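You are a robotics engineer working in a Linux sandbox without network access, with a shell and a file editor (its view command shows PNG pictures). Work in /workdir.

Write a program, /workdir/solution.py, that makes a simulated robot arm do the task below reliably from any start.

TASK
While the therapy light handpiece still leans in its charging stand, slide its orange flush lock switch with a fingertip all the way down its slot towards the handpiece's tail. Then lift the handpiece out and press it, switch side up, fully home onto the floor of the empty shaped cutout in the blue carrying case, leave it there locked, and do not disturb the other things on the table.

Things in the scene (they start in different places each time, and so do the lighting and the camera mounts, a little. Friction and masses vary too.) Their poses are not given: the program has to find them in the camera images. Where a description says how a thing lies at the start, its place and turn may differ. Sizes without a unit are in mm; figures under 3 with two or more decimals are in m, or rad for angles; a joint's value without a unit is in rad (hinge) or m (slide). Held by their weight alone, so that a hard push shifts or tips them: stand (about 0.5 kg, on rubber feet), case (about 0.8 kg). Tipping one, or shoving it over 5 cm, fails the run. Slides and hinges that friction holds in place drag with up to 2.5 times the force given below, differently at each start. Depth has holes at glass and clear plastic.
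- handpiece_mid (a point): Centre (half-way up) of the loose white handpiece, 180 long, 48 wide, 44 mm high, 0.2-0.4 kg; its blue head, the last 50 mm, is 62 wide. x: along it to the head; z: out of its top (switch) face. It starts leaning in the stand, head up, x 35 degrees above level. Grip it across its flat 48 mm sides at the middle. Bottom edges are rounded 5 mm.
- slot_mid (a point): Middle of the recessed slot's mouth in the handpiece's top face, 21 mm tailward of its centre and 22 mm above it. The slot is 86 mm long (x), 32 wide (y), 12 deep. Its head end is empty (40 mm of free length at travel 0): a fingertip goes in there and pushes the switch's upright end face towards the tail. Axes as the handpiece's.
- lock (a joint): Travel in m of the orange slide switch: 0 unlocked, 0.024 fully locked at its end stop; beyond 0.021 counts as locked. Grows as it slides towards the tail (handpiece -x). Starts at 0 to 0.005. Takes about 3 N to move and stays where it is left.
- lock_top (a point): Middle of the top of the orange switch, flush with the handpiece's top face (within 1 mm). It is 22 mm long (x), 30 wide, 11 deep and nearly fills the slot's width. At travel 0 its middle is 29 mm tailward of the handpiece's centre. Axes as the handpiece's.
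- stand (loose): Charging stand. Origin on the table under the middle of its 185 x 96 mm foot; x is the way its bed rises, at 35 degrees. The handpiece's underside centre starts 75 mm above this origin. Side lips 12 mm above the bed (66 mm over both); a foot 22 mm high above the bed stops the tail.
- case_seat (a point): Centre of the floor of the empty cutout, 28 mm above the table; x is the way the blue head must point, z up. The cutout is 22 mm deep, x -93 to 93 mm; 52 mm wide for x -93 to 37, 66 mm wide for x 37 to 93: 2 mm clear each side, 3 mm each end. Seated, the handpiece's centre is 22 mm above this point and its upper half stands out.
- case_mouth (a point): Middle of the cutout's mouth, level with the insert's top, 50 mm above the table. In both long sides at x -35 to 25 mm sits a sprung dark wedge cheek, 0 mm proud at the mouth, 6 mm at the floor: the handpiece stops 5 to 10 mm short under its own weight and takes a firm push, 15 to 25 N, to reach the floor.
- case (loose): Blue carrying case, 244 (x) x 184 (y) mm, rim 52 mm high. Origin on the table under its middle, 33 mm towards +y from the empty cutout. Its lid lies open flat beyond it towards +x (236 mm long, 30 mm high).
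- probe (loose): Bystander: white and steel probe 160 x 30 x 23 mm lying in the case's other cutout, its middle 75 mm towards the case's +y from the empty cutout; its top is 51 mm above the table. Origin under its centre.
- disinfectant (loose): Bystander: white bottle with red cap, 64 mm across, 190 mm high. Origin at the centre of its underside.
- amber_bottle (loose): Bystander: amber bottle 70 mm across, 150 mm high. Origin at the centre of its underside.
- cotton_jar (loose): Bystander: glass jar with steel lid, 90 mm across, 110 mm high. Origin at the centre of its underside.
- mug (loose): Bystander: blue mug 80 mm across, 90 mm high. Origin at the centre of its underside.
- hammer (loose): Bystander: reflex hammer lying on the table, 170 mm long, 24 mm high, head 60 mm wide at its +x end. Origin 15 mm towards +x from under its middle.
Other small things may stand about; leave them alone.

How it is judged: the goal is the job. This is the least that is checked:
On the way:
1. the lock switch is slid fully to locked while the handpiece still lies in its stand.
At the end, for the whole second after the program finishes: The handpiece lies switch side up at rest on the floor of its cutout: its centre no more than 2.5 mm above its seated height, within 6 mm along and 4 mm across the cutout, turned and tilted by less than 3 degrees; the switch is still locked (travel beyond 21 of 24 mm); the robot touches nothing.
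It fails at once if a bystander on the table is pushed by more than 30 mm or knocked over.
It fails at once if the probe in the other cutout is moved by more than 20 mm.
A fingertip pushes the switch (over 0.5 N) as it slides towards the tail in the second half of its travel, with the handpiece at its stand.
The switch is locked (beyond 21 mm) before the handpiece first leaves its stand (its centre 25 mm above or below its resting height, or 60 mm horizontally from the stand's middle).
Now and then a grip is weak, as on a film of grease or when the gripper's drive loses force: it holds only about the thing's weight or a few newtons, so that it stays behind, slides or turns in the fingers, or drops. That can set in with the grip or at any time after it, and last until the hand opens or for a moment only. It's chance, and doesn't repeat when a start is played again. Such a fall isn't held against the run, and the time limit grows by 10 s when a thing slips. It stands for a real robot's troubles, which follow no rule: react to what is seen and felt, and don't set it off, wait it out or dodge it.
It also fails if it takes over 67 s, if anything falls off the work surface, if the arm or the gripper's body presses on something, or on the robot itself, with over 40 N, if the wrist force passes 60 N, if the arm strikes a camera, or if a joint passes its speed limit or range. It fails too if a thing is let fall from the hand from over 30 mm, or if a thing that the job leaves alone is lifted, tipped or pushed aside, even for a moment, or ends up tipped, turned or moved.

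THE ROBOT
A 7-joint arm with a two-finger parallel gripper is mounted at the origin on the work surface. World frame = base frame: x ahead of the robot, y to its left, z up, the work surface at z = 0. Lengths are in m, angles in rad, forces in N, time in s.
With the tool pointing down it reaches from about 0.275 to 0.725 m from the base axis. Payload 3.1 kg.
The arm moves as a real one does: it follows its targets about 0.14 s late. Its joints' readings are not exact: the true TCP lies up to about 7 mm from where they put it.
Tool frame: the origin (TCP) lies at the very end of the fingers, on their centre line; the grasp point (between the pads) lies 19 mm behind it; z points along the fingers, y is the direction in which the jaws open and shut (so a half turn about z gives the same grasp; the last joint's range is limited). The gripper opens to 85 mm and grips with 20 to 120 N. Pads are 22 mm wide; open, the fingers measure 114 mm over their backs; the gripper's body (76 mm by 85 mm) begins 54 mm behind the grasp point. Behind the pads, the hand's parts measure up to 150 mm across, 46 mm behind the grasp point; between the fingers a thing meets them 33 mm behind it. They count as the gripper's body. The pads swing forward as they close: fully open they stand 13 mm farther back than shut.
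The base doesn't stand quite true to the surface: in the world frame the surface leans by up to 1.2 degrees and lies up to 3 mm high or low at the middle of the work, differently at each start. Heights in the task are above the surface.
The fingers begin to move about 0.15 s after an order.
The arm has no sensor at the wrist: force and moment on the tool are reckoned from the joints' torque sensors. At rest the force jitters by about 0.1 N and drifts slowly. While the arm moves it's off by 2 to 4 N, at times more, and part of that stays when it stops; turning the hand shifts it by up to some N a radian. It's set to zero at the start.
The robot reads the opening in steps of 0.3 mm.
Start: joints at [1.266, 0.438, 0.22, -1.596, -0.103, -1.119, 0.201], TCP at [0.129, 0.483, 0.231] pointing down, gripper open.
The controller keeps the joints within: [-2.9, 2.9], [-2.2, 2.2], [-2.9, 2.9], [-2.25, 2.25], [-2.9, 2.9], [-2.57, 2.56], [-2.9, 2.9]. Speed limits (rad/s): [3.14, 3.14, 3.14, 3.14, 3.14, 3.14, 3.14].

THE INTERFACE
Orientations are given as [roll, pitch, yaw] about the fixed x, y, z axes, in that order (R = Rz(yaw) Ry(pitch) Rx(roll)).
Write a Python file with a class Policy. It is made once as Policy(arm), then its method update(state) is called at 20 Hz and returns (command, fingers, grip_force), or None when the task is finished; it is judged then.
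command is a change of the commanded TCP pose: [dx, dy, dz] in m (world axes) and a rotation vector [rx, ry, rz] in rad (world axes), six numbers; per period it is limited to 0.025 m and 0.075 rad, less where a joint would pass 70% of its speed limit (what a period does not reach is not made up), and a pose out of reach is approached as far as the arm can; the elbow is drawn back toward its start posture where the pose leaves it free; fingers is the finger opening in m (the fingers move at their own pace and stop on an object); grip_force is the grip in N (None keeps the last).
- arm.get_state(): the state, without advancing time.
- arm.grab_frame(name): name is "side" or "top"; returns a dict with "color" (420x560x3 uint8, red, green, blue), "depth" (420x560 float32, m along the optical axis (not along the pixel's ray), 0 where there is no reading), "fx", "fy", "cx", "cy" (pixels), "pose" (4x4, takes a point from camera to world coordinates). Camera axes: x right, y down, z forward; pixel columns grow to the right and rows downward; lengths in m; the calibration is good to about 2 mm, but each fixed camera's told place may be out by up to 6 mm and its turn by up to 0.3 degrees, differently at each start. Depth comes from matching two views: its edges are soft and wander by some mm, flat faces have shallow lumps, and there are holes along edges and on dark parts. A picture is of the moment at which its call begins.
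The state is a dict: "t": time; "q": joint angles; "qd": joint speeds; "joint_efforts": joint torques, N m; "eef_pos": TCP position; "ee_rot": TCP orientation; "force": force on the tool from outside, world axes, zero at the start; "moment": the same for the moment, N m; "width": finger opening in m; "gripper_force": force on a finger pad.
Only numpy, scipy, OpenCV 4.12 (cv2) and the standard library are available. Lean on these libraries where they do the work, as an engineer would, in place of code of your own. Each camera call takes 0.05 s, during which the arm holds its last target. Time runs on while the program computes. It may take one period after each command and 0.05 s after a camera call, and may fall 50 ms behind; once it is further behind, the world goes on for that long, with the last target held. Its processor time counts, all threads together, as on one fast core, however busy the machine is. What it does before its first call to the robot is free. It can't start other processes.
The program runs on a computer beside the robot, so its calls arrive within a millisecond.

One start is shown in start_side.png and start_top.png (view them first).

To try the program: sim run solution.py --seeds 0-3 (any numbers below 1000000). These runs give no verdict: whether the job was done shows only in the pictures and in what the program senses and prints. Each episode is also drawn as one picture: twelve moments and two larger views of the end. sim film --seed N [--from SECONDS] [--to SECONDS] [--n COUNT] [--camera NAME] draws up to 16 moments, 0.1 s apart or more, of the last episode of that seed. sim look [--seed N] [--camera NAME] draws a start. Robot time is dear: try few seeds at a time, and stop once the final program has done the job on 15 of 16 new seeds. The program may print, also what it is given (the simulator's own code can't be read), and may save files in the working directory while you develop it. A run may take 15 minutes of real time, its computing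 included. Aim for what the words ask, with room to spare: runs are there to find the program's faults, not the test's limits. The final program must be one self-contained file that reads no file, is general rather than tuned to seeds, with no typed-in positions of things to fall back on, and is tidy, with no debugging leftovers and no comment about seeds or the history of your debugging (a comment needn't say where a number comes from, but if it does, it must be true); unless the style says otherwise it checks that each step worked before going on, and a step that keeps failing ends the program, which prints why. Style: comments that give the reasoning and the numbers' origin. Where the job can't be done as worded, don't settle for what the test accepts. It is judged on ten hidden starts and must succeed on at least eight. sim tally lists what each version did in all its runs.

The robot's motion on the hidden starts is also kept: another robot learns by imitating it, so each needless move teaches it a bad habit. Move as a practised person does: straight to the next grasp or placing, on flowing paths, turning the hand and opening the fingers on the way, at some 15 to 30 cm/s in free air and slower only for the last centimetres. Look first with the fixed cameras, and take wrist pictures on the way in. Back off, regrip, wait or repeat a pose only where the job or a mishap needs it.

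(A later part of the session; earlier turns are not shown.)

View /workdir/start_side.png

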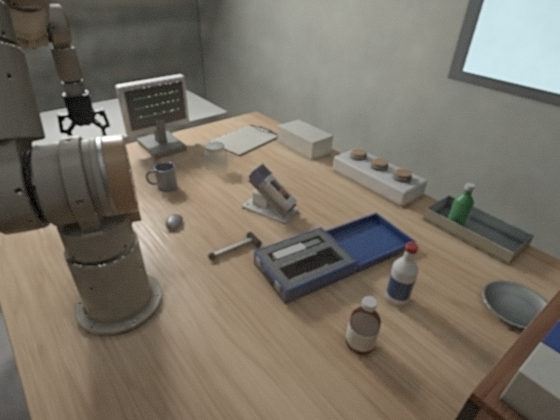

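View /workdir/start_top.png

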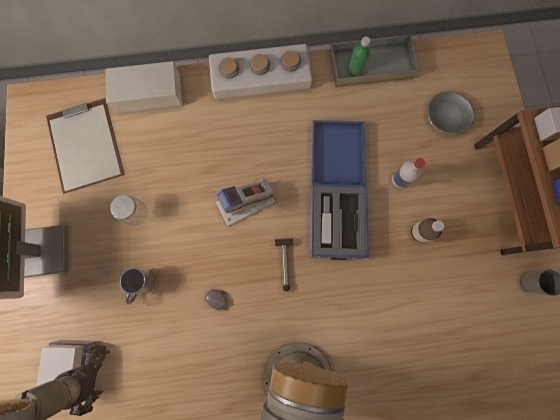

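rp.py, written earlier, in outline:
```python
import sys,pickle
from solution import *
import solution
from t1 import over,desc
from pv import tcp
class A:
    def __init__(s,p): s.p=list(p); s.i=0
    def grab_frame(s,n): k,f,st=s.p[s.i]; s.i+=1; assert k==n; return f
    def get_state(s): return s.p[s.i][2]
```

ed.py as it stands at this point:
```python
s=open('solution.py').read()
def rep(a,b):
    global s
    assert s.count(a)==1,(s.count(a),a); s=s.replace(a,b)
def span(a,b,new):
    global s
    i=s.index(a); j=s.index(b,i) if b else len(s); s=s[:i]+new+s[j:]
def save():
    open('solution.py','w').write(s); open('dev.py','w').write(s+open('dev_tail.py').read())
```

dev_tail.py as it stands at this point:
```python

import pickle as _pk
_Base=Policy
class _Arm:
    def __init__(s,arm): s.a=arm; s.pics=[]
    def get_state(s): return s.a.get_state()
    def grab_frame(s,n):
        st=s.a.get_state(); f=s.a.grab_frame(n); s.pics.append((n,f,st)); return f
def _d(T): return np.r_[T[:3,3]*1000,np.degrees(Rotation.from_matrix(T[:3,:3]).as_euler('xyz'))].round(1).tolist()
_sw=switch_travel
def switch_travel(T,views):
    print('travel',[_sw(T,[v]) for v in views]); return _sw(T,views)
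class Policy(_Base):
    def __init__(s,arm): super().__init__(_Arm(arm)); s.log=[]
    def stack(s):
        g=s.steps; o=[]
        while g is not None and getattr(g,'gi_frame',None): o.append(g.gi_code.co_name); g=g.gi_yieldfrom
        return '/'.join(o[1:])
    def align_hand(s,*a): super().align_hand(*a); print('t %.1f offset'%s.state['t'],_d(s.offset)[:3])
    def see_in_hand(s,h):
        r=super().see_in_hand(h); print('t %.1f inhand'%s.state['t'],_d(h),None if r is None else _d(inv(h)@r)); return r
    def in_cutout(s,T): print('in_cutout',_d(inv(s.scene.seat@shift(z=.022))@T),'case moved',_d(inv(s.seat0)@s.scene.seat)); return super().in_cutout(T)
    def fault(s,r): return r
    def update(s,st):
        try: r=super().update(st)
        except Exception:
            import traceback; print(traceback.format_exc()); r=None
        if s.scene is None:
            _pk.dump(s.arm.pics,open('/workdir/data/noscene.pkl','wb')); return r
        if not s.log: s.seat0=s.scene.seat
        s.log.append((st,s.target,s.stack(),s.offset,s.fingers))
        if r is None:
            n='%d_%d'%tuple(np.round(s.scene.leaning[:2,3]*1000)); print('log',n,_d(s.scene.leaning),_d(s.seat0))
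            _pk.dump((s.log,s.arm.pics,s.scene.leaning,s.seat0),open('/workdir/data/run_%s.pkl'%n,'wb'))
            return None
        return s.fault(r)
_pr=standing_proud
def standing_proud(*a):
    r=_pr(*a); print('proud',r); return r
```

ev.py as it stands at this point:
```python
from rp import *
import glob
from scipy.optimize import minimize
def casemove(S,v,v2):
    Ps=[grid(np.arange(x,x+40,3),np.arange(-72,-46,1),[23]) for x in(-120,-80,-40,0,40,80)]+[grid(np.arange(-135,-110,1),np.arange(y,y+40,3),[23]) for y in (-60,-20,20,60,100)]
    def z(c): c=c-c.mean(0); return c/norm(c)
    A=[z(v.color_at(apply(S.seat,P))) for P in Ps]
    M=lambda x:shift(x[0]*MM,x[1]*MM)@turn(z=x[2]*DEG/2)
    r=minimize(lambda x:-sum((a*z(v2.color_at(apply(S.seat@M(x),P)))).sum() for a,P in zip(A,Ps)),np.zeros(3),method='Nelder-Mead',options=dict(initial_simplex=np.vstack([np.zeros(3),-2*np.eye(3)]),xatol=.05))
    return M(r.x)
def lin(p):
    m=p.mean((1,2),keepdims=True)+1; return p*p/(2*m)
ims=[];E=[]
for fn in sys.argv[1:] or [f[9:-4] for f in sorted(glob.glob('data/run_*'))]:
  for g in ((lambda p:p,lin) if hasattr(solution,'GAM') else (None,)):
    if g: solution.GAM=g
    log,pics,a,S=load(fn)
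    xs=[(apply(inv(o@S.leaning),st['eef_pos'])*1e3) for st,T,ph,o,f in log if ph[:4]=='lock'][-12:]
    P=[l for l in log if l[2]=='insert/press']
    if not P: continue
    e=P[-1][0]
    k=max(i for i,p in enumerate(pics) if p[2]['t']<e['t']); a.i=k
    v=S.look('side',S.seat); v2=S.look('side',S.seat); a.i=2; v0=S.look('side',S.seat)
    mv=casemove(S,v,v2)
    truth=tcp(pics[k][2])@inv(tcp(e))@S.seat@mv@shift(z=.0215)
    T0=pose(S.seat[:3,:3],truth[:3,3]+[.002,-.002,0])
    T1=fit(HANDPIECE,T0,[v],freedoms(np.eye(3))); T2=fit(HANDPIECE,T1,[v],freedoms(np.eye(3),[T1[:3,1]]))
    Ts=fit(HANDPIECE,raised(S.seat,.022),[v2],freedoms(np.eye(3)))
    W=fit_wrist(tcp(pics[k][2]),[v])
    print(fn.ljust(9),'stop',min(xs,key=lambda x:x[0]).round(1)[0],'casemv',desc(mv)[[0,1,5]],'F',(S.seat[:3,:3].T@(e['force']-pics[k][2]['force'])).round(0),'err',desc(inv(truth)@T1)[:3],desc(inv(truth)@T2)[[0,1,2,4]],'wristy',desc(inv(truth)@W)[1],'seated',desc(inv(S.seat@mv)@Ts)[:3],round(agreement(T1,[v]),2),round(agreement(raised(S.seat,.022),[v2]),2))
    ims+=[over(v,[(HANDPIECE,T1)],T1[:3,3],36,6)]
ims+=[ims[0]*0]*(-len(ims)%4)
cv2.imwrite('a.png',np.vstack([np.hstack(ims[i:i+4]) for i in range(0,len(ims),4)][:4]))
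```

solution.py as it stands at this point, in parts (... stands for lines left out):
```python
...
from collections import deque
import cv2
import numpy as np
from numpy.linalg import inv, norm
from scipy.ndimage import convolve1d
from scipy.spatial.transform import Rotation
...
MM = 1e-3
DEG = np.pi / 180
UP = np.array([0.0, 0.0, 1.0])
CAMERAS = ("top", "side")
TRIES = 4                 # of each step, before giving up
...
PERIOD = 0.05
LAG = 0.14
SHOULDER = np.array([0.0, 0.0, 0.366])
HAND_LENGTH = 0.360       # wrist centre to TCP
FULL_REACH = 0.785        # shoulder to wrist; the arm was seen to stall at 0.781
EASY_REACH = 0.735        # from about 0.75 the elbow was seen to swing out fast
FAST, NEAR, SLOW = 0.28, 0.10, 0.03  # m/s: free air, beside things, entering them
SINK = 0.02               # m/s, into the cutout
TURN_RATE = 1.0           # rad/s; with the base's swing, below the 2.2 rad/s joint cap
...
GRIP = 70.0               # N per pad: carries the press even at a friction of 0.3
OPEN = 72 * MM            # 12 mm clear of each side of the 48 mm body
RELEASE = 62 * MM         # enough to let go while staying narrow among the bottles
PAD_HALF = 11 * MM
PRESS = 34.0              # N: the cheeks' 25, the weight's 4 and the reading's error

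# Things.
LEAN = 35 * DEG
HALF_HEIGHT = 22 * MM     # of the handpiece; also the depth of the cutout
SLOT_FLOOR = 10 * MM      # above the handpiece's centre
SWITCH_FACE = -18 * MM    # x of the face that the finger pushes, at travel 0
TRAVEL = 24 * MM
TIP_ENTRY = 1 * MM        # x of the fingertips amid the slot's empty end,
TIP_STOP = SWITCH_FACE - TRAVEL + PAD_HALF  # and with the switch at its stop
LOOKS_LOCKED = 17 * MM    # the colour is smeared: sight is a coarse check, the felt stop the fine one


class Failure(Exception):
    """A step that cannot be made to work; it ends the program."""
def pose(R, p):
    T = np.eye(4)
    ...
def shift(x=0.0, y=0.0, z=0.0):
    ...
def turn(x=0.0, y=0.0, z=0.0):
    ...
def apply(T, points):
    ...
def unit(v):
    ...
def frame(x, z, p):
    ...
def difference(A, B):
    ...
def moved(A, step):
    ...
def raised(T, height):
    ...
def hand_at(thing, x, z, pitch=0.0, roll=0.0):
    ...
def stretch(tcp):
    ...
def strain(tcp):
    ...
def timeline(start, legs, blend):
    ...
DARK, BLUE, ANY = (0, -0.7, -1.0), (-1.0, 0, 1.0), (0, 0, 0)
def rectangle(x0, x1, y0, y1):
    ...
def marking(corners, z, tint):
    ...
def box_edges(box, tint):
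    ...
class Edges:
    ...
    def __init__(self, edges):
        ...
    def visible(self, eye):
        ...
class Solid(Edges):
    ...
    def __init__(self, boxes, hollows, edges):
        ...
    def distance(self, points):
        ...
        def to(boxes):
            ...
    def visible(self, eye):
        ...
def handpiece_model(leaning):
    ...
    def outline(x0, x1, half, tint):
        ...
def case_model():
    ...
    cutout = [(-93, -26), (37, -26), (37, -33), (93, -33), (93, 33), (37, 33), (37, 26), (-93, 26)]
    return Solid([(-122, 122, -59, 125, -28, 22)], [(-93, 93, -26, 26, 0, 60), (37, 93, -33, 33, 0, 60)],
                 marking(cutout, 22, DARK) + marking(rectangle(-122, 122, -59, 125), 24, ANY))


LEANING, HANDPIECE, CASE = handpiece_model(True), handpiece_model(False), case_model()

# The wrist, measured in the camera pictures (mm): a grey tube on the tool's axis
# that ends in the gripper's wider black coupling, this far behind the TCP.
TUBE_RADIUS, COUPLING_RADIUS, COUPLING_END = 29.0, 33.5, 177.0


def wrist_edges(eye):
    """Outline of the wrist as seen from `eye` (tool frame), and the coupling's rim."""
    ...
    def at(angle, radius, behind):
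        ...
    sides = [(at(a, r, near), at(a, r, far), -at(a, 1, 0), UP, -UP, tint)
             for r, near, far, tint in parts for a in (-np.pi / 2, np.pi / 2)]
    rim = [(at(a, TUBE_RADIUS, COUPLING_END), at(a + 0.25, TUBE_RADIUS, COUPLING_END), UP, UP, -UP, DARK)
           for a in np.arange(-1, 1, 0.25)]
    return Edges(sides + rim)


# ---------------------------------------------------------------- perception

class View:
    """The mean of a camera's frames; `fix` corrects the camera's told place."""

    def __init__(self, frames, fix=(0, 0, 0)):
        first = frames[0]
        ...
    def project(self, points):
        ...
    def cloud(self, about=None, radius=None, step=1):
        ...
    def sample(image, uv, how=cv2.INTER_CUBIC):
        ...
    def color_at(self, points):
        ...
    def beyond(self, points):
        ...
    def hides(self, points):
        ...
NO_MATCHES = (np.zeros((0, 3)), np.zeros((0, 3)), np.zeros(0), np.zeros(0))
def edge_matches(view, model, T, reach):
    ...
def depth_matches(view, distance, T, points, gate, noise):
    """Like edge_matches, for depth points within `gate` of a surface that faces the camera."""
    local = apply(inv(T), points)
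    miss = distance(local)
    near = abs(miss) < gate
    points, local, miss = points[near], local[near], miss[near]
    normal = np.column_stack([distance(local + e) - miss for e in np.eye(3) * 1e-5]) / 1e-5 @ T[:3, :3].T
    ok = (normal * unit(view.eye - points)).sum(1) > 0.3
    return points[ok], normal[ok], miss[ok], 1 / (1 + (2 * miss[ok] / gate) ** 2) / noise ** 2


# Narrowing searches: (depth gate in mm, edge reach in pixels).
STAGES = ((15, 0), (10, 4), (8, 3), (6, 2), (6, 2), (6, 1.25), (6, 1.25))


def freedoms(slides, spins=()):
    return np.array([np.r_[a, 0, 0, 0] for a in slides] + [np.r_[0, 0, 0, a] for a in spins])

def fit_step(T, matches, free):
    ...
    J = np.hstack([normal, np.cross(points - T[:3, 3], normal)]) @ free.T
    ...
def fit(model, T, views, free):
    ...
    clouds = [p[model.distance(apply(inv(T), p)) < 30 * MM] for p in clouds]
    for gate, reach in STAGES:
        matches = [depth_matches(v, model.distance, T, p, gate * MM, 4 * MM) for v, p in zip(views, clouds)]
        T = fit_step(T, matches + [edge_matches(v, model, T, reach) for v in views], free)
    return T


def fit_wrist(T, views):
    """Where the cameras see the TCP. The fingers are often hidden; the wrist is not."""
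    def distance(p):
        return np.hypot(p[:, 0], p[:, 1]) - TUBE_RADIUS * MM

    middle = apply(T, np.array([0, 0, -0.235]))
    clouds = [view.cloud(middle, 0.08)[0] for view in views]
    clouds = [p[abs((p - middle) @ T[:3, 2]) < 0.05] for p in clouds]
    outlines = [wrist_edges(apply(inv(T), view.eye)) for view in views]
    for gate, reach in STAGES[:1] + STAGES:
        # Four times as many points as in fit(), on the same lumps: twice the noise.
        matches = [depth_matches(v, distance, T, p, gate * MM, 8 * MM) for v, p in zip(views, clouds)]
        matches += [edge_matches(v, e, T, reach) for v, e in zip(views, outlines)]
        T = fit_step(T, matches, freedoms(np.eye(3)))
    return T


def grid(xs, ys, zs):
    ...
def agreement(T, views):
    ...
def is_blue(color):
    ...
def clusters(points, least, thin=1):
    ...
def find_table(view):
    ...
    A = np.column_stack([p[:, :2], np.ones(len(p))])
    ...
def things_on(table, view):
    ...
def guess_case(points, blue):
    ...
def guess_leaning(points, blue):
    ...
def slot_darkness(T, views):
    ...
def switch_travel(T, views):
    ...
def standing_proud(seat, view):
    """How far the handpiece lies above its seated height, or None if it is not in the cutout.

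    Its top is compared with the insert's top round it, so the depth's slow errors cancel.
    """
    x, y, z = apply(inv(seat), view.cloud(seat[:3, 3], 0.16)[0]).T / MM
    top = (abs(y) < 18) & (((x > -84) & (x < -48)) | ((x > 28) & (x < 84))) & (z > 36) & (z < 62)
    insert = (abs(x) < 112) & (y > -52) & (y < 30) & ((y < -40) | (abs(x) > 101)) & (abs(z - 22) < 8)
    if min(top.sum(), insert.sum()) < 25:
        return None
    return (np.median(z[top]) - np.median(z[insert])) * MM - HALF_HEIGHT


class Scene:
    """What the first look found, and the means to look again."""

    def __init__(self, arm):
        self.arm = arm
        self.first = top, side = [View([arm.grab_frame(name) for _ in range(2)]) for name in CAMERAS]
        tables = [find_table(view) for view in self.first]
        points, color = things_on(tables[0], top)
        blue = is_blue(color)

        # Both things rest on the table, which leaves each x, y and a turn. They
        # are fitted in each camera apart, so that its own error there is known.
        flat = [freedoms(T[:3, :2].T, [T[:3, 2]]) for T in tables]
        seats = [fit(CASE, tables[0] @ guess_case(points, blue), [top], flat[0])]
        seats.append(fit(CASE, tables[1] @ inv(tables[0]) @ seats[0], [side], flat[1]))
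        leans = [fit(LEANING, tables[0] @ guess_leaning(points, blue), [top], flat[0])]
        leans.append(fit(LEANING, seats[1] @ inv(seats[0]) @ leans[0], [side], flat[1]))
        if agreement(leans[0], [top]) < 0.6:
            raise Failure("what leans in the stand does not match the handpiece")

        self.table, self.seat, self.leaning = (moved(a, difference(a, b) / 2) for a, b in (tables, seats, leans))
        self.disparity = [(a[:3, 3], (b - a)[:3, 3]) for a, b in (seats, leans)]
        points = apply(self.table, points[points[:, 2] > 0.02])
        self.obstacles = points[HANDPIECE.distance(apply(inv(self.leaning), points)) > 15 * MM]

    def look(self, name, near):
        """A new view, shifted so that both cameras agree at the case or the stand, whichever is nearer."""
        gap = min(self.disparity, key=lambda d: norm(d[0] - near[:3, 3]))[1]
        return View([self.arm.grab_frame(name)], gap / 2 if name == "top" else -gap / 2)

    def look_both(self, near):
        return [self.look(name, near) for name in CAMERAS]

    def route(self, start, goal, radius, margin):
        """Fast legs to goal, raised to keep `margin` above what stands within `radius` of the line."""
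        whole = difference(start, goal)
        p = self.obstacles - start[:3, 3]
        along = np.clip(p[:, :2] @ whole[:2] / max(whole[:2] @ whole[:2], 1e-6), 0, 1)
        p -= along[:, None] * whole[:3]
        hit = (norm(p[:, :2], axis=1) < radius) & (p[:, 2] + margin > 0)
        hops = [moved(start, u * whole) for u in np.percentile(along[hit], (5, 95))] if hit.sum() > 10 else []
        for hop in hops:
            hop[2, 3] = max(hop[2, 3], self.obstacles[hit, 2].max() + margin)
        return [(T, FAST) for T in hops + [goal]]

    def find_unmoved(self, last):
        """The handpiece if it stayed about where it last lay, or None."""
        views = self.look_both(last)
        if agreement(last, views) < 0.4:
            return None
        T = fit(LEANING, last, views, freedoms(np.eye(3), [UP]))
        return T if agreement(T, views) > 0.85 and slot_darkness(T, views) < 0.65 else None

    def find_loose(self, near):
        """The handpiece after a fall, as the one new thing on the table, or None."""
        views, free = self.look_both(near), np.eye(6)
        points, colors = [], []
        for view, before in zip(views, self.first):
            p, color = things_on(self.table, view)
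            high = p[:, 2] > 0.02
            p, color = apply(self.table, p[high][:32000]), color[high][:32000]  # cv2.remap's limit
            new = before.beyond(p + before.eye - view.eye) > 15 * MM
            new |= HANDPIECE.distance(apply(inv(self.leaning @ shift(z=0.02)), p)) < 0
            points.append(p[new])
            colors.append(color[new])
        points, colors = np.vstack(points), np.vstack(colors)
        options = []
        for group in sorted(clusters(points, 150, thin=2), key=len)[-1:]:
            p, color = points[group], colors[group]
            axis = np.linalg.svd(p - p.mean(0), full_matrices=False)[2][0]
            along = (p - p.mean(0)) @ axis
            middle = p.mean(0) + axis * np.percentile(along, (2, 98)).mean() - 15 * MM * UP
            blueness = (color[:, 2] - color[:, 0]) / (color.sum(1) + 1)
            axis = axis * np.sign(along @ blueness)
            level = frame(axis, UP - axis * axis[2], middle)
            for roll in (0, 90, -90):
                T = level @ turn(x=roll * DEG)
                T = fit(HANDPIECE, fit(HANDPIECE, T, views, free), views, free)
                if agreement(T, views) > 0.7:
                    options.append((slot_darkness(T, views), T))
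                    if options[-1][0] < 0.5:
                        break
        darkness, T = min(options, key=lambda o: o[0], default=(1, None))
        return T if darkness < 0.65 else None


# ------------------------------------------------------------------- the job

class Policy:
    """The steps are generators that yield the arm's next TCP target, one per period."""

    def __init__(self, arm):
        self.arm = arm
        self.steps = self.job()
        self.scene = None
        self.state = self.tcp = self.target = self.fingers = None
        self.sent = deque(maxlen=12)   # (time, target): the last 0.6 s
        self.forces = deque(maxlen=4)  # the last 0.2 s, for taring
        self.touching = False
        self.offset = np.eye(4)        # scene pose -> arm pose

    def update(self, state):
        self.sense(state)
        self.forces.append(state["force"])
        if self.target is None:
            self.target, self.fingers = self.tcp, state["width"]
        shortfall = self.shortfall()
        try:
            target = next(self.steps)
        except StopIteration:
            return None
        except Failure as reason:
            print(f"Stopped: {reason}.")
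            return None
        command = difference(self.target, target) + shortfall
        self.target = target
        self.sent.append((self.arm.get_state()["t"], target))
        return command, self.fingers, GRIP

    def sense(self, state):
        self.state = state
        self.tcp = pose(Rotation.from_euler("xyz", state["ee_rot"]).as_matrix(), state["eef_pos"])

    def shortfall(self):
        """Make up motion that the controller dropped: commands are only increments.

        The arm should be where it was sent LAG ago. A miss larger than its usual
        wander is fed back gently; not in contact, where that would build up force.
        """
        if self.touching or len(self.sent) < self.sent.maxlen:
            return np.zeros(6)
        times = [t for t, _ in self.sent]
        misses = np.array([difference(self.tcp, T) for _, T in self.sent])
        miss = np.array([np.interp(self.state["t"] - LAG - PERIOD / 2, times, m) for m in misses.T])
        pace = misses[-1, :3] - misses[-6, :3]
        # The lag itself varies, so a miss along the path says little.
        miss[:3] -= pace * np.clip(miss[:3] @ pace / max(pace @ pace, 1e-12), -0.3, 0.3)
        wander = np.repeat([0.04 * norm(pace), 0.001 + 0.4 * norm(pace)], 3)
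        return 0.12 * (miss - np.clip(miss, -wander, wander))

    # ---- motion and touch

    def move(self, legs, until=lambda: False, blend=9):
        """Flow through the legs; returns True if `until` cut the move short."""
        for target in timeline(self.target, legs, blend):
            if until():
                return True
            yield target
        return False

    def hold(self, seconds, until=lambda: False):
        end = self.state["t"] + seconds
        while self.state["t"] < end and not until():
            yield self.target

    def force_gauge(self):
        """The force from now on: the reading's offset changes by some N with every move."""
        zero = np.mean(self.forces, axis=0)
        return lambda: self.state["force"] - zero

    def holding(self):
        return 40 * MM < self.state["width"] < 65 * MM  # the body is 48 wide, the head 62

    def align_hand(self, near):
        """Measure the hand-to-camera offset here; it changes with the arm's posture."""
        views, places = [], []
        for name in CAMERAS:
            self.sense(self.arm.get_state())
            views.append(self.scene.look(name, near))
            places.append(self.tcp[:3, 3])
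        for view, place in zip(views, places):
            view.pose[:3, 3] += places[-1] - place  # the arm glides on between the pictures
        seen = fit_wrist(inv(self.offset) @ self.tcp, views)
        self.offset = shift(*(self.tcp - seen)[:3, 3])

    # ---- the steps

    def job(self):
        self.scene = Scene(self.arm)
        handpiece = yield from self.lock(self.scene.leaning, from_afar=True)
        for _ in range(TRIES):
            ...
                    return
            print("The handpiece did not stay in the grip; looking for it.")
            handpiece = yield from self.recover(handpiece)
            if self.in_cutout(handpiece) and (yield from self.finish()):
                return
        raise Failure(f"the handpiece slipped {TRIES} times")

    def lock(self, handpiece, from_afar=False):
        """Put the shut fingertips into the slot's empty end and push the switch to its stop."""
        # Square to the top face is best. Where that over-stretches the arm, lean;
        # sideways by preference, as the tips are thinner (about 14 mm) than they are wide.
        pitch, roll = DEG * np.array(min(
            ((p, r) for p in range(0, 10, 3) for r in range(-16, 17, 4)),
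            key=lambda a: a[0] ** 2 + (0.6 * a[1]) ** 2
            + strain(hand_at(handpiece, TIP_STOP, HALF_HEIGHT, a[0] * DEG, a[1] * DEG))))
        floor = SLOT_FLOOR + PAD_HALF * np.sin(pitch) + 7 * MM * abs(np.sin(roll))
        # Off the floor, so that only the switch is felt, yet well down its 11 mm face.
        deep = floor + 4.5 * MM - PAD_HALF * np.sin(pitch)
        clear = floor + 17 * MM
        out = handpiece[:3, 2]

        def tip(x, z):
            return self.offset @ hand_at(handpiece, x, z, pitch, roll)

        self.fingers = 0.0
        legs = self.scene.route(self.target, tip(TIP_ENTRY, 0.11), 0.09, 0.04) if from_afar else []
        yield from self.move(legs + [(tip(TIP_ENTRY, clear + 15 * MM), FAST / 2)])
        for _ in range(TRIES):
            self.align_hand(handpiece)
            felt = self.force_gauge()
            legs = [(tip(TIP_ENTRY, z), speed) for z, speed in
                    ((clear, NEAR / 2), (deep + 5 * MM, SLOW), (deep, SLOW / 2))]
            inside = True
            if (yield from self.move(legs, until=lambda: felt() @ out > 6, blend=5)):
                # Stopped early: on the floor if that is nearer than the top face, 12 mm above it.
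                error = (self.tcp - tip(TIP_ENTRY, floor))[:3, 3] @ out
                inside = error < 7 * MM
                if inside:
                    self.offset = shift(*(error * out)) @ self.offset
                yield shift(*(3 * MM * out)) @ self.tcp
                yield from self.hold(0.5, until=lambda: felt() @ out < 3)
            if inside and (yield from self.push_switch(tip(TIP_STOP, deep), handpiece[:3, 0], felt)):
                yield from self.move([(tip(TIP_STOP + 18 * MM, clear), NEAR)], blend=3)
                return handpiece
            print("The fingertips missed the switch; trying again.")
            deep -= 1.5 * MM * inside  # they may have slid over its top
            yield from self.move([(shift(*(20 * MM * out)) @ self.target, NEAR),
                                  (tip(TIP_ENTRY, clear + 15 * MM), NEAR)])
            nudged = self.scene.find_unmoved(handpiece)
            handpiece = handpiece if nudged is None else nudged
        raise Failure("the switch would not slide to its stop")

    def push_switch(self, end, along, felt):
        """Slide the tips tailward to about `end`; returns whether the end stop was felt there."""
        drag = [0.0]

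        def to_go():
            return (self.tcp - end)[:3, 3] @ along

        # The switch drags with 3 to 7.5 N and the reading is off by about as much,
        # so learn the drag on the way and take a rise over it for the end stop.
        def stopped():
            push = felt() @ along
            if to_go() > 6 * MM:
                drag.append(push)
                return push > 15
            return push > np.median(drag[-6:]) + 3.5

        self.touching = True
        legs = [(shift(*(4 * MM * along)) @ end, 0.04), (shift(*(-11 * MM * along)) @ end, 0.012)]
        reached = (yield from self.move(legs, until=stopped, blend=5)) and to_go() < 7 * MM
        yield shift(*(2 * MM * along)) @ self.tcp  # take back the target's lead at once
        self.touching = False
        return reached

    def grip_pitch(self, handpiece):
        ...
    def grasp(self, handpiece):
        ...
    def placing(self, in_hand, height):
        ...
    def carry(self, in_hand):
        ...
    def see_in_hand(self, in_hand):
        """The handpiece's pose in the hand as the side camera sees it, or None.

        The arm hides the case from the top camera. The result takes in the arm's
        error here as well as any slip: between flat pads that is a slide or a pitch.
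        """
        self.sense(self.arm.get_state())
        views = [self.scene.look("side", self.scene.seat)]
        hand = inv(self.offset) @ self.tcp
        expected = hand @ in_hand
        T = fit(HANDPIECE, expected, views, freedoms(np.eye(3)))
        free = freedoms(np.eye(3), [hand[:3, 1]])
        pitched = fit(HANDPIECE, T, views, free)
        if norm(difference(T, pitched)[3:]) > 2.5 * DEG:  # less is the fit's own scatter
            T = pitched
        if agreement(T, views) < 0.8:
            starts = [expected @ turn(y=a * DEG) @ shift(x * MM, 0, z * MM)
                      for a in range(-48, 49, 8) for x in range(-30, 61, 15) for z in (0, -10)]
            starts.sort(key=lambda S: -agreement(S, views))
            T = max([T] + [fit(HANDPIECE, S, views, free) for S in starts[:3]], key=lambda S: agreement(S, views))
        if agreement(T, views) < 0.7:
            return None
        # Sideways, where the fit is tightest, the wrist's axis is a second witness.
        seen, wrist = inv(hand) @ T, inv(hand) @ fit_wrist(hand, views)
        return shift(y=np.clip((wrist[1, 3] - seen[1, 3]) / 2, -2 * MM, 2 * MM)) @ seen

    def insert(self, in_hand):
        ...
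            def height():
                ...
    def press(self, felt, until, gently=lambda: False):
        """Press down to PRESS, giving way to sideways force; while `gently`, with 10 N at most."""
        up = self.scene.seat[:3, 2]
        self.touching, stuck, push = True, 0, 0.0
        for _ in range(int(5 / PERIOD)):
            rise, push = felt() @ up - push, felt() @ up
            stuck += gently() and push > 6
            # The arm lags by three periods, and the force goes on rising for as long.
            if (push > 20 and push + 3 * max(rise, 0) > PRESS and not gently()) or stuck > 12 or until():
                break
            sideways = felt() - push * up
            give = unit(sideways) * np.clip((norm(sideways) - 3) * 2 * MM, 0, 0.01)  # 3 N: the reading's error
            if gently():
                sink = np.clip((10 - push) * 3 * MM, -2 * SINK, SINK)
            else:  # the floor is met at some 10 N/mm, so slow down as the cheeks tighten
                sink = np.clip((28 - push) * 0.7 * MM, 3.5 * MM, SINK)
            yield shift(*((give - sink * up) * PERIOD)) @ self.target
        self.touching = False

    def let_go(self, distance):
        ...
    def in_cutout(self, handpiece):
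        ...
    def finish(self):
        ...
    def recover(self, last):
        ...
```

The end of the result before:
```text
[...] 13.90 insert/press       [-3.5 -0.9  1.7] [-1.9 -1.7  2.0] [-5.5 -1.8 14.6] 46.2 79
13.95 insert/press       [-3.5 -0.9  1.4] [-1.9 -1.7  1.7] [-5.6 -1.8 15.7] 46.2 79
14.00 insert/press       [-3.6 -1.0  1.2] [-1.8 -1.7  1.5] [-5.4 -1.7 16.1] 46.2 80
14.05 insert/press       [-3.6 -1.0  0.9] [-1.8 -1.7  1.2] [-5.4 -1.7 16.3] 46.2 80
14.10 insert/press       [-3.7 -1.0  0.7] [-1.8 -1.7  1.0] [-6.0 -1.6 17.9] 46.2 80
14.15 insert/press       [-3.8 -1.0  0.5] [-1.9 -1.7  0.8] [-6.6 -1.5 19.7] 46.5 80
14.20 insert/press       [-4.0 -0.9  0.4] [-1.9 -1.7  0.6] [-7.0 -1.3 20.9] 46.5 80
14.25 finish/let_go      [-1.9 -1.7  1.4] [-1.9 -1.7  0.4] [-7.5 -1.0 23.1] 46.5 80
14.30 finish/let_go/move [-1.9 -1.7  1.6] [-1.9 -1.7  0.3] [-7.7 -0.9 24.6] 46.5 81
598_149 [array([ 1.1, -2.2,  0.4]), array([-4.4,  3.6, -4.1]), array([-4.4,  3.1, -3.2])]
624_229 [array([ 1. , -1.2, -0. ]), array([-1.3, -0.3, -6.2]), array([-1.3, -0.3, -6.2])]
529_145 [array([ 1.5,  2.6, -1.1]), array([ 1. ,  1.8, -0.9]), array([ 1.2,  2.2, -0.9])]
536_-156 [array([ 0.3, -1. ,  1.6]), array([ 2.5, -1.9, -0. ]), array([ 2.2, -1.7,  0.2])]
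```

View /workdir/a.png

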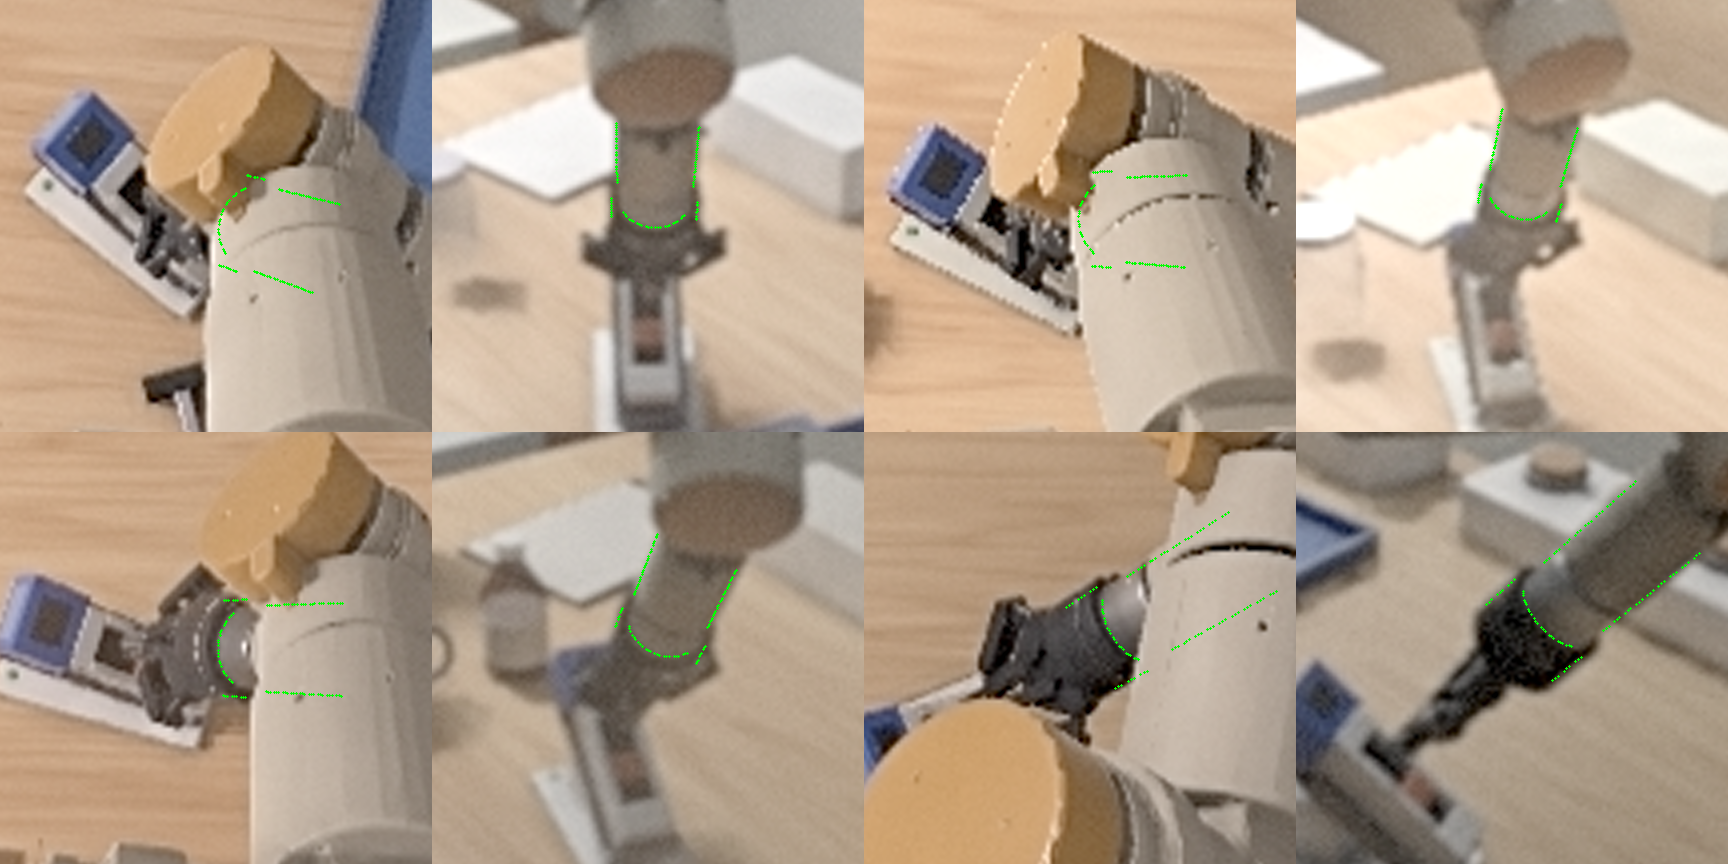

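```bash
cd /workdir; cat > wd.py <<'E'
from rp import *
import glob
ims=[]
for n in [f[9:-4] for f in sorted(glob.glob('data/run_*'))]:
    log,pics,a,S=load(n); T=tcp(pics[5][2]); vs=S.look_both(S.leaning); v=vs[1]
    W=fit_wrist(T,[v]); F=frame(v.eye-W[:3,3],W[:3,2],W[:3,3]); e=apply(inv(F),v.eye)
    p,c=v.cloud(); p=apply(inv(F),p)*1e3; m=(abs(p[:,1])<12)&(abs(p[:,0])<60)&(p[:,2]<0)&(p[:,2]>-340)
    r=np.hypot(p[:,0],p[:,1])
    print(n,round(np.degrees(np.arctan2(e[0],-e[2]-.2))),desc(inv(T)@W)[:3],[round(float(np.median(r[m&(abs(p[:,2]+z)<8)])),1) for z in range(110,320,15)])
E
python3 wd.py 2>/dev/null
```

```text
500_-58 60 [-0.3  2.6 -3.3] [35.5, 35.3, 35.3, 35.5, 34.3, 26.4, 25.6, 23.3, 29.7, 29.7, 29.0, 29.3, 28.9, 25.5]
529_145 31 [ 1.   1.8 -0.9] [23.4, 28.8, 33.3, 35.0, 32.2, 27.3, 26.2, 27.1, 28.3, 28.8, 29.5, 30.6, 30.3, 25.2]
536_-156 60 [ 2.5 -1.9 -0. ] [34.3, 35.3, 36.1, 36.9, 33.2, 25.7, 24.3, 23.2, 28.8, 29.8, 30.4, 29.4, 29.0, 26.4]
544_158 42 [-5.8  4.6 -2.6] [33.5, 34.5, 37.1, 37.7, 35.7, 27.8, 26.7, 25.1, 27.6, 28.5, 29.4, 31.2, 32.1, 30.5]
590_-154 50 [ 0.7 -0.8 -4.2] [35.9, 36.6, 37.1, 36.6, 31.6, 27.6, 27.1, 23.7, 29.2, 29.4, 28.4, 28.8, 27.8, 23.9]
598_149 29 [-4.4  3.6 -4.1] [23.5, 27.4, 31.3, 31.7, 28.0, 26.8, 26.8, 28.1, 28.6, 28.7, 29.2, 29.6, 26.2, 23.3]
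620_-119 49 [ 1.5 -1.4 -1.5] [37.9, 36.5, 35.9, 35.4, 33.6, 27.8, 26.8, 23.2, 28.5, 28.5, 29.4, 30.3, 30.3, 26.5]
624_229 32 [-1.3 -0.3 -6.2] [25.7, 28.6, 32.7, 33.4, 31.1, 27.0, 26.1, 27.5, 29.1, 29.6, 30.7, 31.4, 30.8, 24.6]
```

```bash
cd /workdir; mv data/run_* old/; python3 - <<'E'
from ed import *
span("# The wrist, measured","# ---------------------------------------------------------------- perception",'''# The wrist is round about the tool's axis. Measured in the camera pictures, in mm
# (radius, from and to behind the TCP, tint): black coupling, steel flange, grey tube.
WRIST = ((36.0, 135, 162, DARK), (27.0, 183, 204, ANY), (29.6, 232, 285, ANY))
FLANGE_RIM = (27.0, 176.0)  # where steel meets black: fixes the place along the axis


def wrist_edges(eye):
    """Outline of the wrist as seen from `eye` (tool frame), and the flange's rim."""
    facing = np.arctan2(eye[1], eye[0])

    def at(angle, radius, behind):
        return np.array([radius * np.cos(facing + angle), radius * np.sin(facing + angle), -behind])

    sides = [(at(a, r, near), at(a, r, far), -at(a, 1, 0), UP, -UP, tint)
             for r, near, far, tint in WRIST for a in (-np.pi / 2, np.pi / 2)]
    rim = [(at(a, *FLANGE_RIM), at(a + 0.25, *FLANGE_RIM), UP, UP, -UP, DARK) for a in np.arange(-1, 1, 0.25)]
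    return Edges(sides + rim)


def wrist_distance(points):
    """Signed distance to the wrist's round parts; 1 m, so no match, between them."""
    behind = -points[:, 2] / MM
    return np.select([(behind > near) & (behind < far) for _, near, far, _ in WRIST],
                     [np.hypot(points[:, 0], points[:, 1]) - part[0] * MM for part in WRIST], 1.0)


''')
span("    normal = np.column_stack([distance","# Narrowing",'''    normal = unit(np.column_stack([distance(local + e) - miss for e in np.eye(3) * 1e-6])) @ T[:3, :3].T
    # The depth picture wanders sideways, which matters the more the more a surface slants.
    facing = (normal * unit(view.eye - points)).sum(1)
    weight = np.minimum(facing / 0.75, 1) ** 4 / (1 + (2 * miss / gate) ** 2) / noise ** 2
    ok = facing > 0.3
    return points[ok], normal[ok], miss[ok], weight[ok]


''')
span("def fit_wrist","def grid",'''def hand_offset(shots, offset):
    """Refine the shift from scene poses to arm poses, from shots of (view, TCP as read).

    The fingers are often hidden, so it is the wrist that is looked for.
    """
    parts = [(view, tcp, view.cloud(apply(tcp, np.array([0, 0, -0.21])), 0.1)[0],
              wrist_edges(apply(inv(tcp), view.eye))) for view, tcp in shots]
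    back = inv(offset)
    for gate, reach in STAGES[:1] + STAGES:
        matches = []
        for view, tcp, cloud, outline in parts:
            # Four times as many points as in fit(), on the same lumps: twice the noise.
            matches.append(depth_matches(view, wrist_distance, back @ tcp, cloud, gate * MM, 8 * MM))
            edges = edge_matches(view, outline, back @ tcp, reach)
            if len(edges[0]) >= 6:  # fewer are strays along whatever hides the wrist
                matches.append(edges)
        back = fit_step(back, matches, freedoms(np.eye(3)))
    return inv(back)


''')
span("    def align_hand","    # ---- the steps",'''    def shot(self, name, near):
        """A view together with the TCP as read at that moment."""
        self.sense(self.arm.get_state())
        return self.scene.look(name, near), self.tcp

    def align_hand(self, near, earlier=()):
        """Measure the hand-to-camera offset here; it changes with the arm's posture."""
        self.offset = hand_offset([self.shot(name, near) for name in CAMERAS] + list(earlier), self.offset)

''')
rep("""        self.sense(self.arm.get_state())
        views = [self.scene.look("side", self.scene.seat)]
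        hand = inv(self.offset) @ self.tcp
""","""        shot = self.shot("side", self.scene.seat)
        views, hand = [shot[0]], inv(self.offset) @ self.tcp
""")
rep("inv(hand) @ fit_wrist(hand, views)","inv(hand) @ inv(hand_offset([shot], self.offset)) @ self.tcp")
rep("""        legs = self.scene.route(self.target, tip(TIP_ENTRY, 0.11), 0.09, 0.04) if from_afar else []
        yield from self.move(legs + [(tip(TIP_ENTRY, clear + 15 * MM), FAST / 2)])
        for _ in range(TRIES):
            self.align_hand(handpiece)
""","""        hover, earlier = tip(TIP_ENTRY, clear + 15 * MM), []
        if from_afar:
            earlier = yield from self.approach(hover)
        else:
            yield from self.move([(hover, NEAR)])
        for _ in range(TRIES):
            self.align_hand(handpiece, earlier)
""")
rep("    def lock(self",'''    def approach(self, hover):
        """Fly to `hover`; returns the shots of the wrist taken on the way.

        Seen from less than about 50 degrees off its axis the wrist's range is poor. In
        that case the hand ends its tilt on the last stretch and is pictured before it.
        """
        sight = unit(self.scene.first[1].eye - hover[:3, 3])
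        upright = np.clip(50 * DEG - np.arccos(-sight @ hover[:3, 2]), 0, 22 * DEG)
        corner = hover @ shift(z=-0.08) @ turn(y=-upright)
        legs = self.scene.route(self.target, corner, 0.09, 0.04) + [(hover, FAST / 2)]
        path = list(timeline(self.target, legs, blend=9))
        if upright < 5 * DEG:
            yield from path
            return []
        at = int(np.argmin([norm((T - corner)[:3, 3]) for T in path]))
        yield from path[:at + 1]
        yield path[at + 2]  # a double step keeps the arm going through the camera call
        shot = self.shot("side", hover)
        yield from path[at + 3:]
        return [shot]

    def lock(self''')
rep("inside = error < 7 * MM","inside = error < 8 * MM")
rep("on the floor if that is nearer than the top face, 12 mm above it.","on the floor, or else on the top face 12 mm above it.")
rep("TIP_ENTRY = 1 * MM ","TIP_ENTRY = 0.0    ")
rep("""        yield shift(*(2 * MM * along)) @ self.tcp""","""        if reached:  # touch places the handpiece better than sight
            self.offset = shift(*(to_go() * along)) @ self.offset
        yield shift(*(2 * MM * along)) @ self.tcp""")
rep("self.touching, stuck, push = True, 0, 0.0","self.touching, stuck, pushes = True, 0, deque(maxlen=4)")
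rep("            rise, push = felt() @ up - push, felt() @ up\n","            push = felt() @ up\n            pushes.append(push)\n")
rep("            if (push > 20 and push + 3 * max(rise, 0) > PRESS and not gently()) or stuck > 12 or until():","""            home = push > 25 and push + max(push - pushes[0], 0) > PRESS and not gently()
            if home or stuck > 12 or until():""")
rep("np.clip((28 - push) * 0.7 * MM, 3.5 * MM, SINK)","np.clip((30 - push) * 0.7 * MM, 5 * MM, SINK)")
save()
s=open('ev.py').read().replace("W=fit_wrist(tcp(pics[k][2]),[v])","W=inv(hand_offset([(v,tcp(pics[k][2]))],np.eye(4)))@tcp(pics[k][2])").replace("if ph[:4]=='lock'][-12:]","if ph[:15]=='lock/push_switc'][:-1]")
open('ev.py','w').write(s)
E
sed -i "s/while g is not None and getattr(g,'gi_frame',None)/while getattr(g,'gi_frame',None)/" dev_tail.py
sim run dev.py --seeds 4-4 | grep -v drawn;sim run dev.py --seeds 11-11 | grep -v drawn;  sim run dev.py --seeds 15-20 | grep -v drawn; python3 ev.py
```

```text
seed 4: ran (15.56 s, 0.06 s of it while the program computed)
  peaks (forces smoothed over 0.04 s; joint_speed as a share of its limit): {'wrist_N': 34.33, 'joint_speed': 0.35}
  printed:
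    t 3.4 offset [-2.4, 3.0, 3.9]
    travel [None, np.float64(0.02173429929345633)]
    t 10.5 inhand [-0.6, -0.0, 1.3, -180.0, 0.0, 0.0] [-1.2, -2.5, 1.3, -0.0, 0.0, 0.0]
    proud -0.0015411084844130125
    Done: the handpiece is locked and seated in its cutout.
    log 598_149 [598.4, 149.4, 88.7, 0.7, -34.5, 56.0] [507.1, -119.6, 25.3, -0.2, 0.7, -8.3]
1 run
seed 11: ran (16.5 s)
  peaks (forces smoothed over 0.04 s; joint_speed as a share of its limit): {'wrist_N': 36.2, 'joint_speed': 0.28}
  printed:
    t 3.2 offset [0.5, 2.2, -1.4]
    travel [None, np.float64(0.02290283310705408)]
    t 11.2 inhand [0.0, -0.0, 1.8, -180.0, 0.0, 0.0] [1.4, -6.0, 1.4, 0.0, 0.0, -0.0]
    proud 0.00013266468282222346
    Done: the handpiece is locked and seated in its cutout.
    log 624_229 [623.9, 228.9, 89.6, -0.7, -34.8, 66.7] [411.7, -269.5, 26.5, -0.3, -0.5, -9.3]
1 run
seed 15: ran (16.17 s, 0.07 s of it while the program computed)
  peaks (forces smoothed over 0.04 s; joint_speed as a share of its limit): {'wrist_N': 34.07, 'joint_speed': 0.31}
  printed:
    t 3.5 offset [-1.3, -1.2, -2.7]
    travel [None, np.float64(0.022483471735716527)]
    t 10.9 inhand [-0.4, -0.0, 1.5, -180.0, 0.0, 0.0] [1.6, -2.5, 2.2, 0.0, 0.0, 0.0]
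    proud 0.0012845125006882077
    Done: the handpiece is locked and seated in its cutout.
    log 551_93 [551.0, 92.9, 92.2, 0.2, -35.9, 75.6] [502.6, -305.0, 20.8, 0.9, -0.0, -4.0]
seed 16: ran (16.57 s, 0.07 s of it while the program computed)
  peaks (forces smoothed over 0.04 s; joint_speed as a share of its limit): {'wrist_N': 37.55, 'joint_speed': 0.7}
  printed:
    t 4.1 offset [0.9, 5.4, -0.9]
    travel [None, np.float64(0.023666933610245123)]
    t 11.2 inhand [-1.2, 0.0, -0.0, -180.0, 0.0, 0.0] [4.2, 1.3, 2.5, -0.0, 0.0, 0.0]
    proud -0.0002365741621288206
    Done: the handpiece is locked and seated in its cutout.
    log 463_-136 [463.3, -136.1, 98.1, 0.0, -34.5, 85.7] [478.8, 266.1, 29.5, -0.5, 0.1, 9.0]
seed 17: ran (15.48 s, 0.08 s of it while the program computed)
  peaks (forces smoothed over 0.04 s; joint_speed as a share of its limit): {'wrist_N': 29.47, 'joint_speed': 0.39}
  printed:
    t 3.6 offset [2.5, -1.7, 0.6]
    travel [None, np.float64(0.02425535546149319)]
    t 11.0 inhand [-0.2, -0.0, 0.7, -180.0, 0.0, 0.0] [2.6, -5.3, 4.9, -0.0, -3.4, 0.0]
    proud 0.0024728056643659735
    Done: the handpiece is locked and seated in its cutout.
    log 567_99 [567.3, 98.5, 96.4, -0.4, -35.9, 93.0] [461.7, -253.2, 25.4, 0.9, -0.3, 2.8]
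seed 18: ran (16.86 s, 0.06 s of it while the program computed)
  peaks (forces smoothed over 0.04 s; joint_speed as a share of its limit): {'wrist_N': 34.33, 'joint_speed': 0.52}
  printed:
    t 4.4 offset [-0.6, -0.9, -2.2]
    travel [None, None]
    t 11.7 inhand [-0.6, -0.0, 0.8, -180.0, 0.0, 0.0] [1.9, 0.1, 5.5, 0.0, 0.0, 0.0]
    proud 0.002194701492477316
    Done: the handpiece is locked and seated in its cutout.
    log 539_-257 [539.4, -256.9, 95.7, -0.5, -36.0, 45.8] [535.5, 225.7, 34.0, 0.4, -1.0, 1.7]
seed 19: ran (16.76 s, 0.06 s of it while the program computed)
  peaks (forces smoothed over 0.04 s; joint_speed as a share of its limit): {'wrist_N': 27.57, 'joint_speed': 0.62}
  printed:
    t 4.7 offset [-3.3, -2.4, -1.1]
    travel [None, np.float64(0.024908319709579026)]
    t 11.9 inhand [0.7, -0.0, 0.3, -180.0, 0.0, 0.0] [6.2, 0.8, 1.7, 0.0, 0.0, -0.0]
    proud 0.00024265176542359948
    Done: the handpiece is locked and seated in its cutout.
    log 552_-291 [552.5, -290.8, 89.5, -0.5, -35.9, 64.7] [468.3, 91.0, 27.6, 0.6, -0.8, 1.0]
seed 20: ran (16.75 s, 0.05 s of it while the program computed)
  peaks (forces smoothed over 0.04 s; joint_speed as a share of its limit): {'wrist_N': 29.72, 'joint_speed': 0.66}
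  printed:
    t 4.6 offset [-0.6, 4.2, -2.0]
    travel [None, np.float64(0.022351282602295863)]
    t 11.8 inhand [-0.4, -0.0, 1.6, -180.0, 0.0, 0.0] [7.3, 2.6, -0.4, -0.0, 0.0, -0.0]
    proud -0.0012442499911262742
    Done: the handpiece is locked and seated in its cutout.
    log 468_-254 [468.5, -254.3, 97.0, -0.8, -34.1, 91.8] [504.9, 140.8, 26.2, -1.0, -0.5, 12.2]
6 run
463_-136  stop -31.5 casemv [-1.1 -2.6  0.2] F [-4.  1. 33.] err [1.9 2.1 1.7] [ 1.3  2.1  1.9 -1. ] wristy 2.5 seated [ 2.   4.1 22.8] 0.9 0.97
468_-254  stop -29.8 casemv [-0.5 -1.5 -0.2] F [-2.  3. 30.] err [1.8 2.  0.7] [ 1.7  2.3  1.6 -2.2] wristy 0.9 seated [-1.8  1.5 23.6] 0.9 1.0
539_-257  stop -31.2 casemv [-0.1 -0.4 -0.2] F [-4. -1. 29.] err [1.5 1.7 2.7] [ 1.   0.3  4.2 -1.8] wristy -1.1 seated [-2.6  0.7 28. ] 0.9 0.98
551_93    stop -32.4 casemv [-0.3 -1.4 -0.2] F [-0.  3. 28.] err [1.4 1.5 0.9] [ 1.9  1.3  2.4 -1.8] wristy 0.3 seated [-0.5  0.1 24. ] 0.99 1.0
552_-291  stop -32.2 casemv [-0.  -0.5 -0. ] F [-3.  1. 28.] err [0.8 1.2 1.8] [ 0.2  1.4  2.9 -2.2] wristy -1.2 seated [-1.7 -0.7 24.3] 0.94 1.0
567_99    stop -33.4 casemv [-0.9 -0.9 -0.2] F [-5.  3. 26.] err [-0.3  1.5  3.6] [ 1.7  0.5  7.  -0.1] wristy 1.6 seated [ 2.   1.9 24.9] 1.0 1.0
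598_149   stop -34.6 casemv [ 0.  -0.4 -0.1] F [-1.  2. 28.] err [ 1.1 -0.4  2.2] [ 1.3 -0.3  2.4 -0.8] wristy -1.5 seated [ 1.1 -0.6 23.8] 0.97 0.99
624_229   stop -35.9 casemv [-0.1 -0.4  0. ] F [-3.  3. 32.] err [0.9 0.4 1.4] [ 1.   0.4  1.7 -0.6] wristy -0.6 seated [ 1.2  0.3 22.6] 0.95 1.0
```

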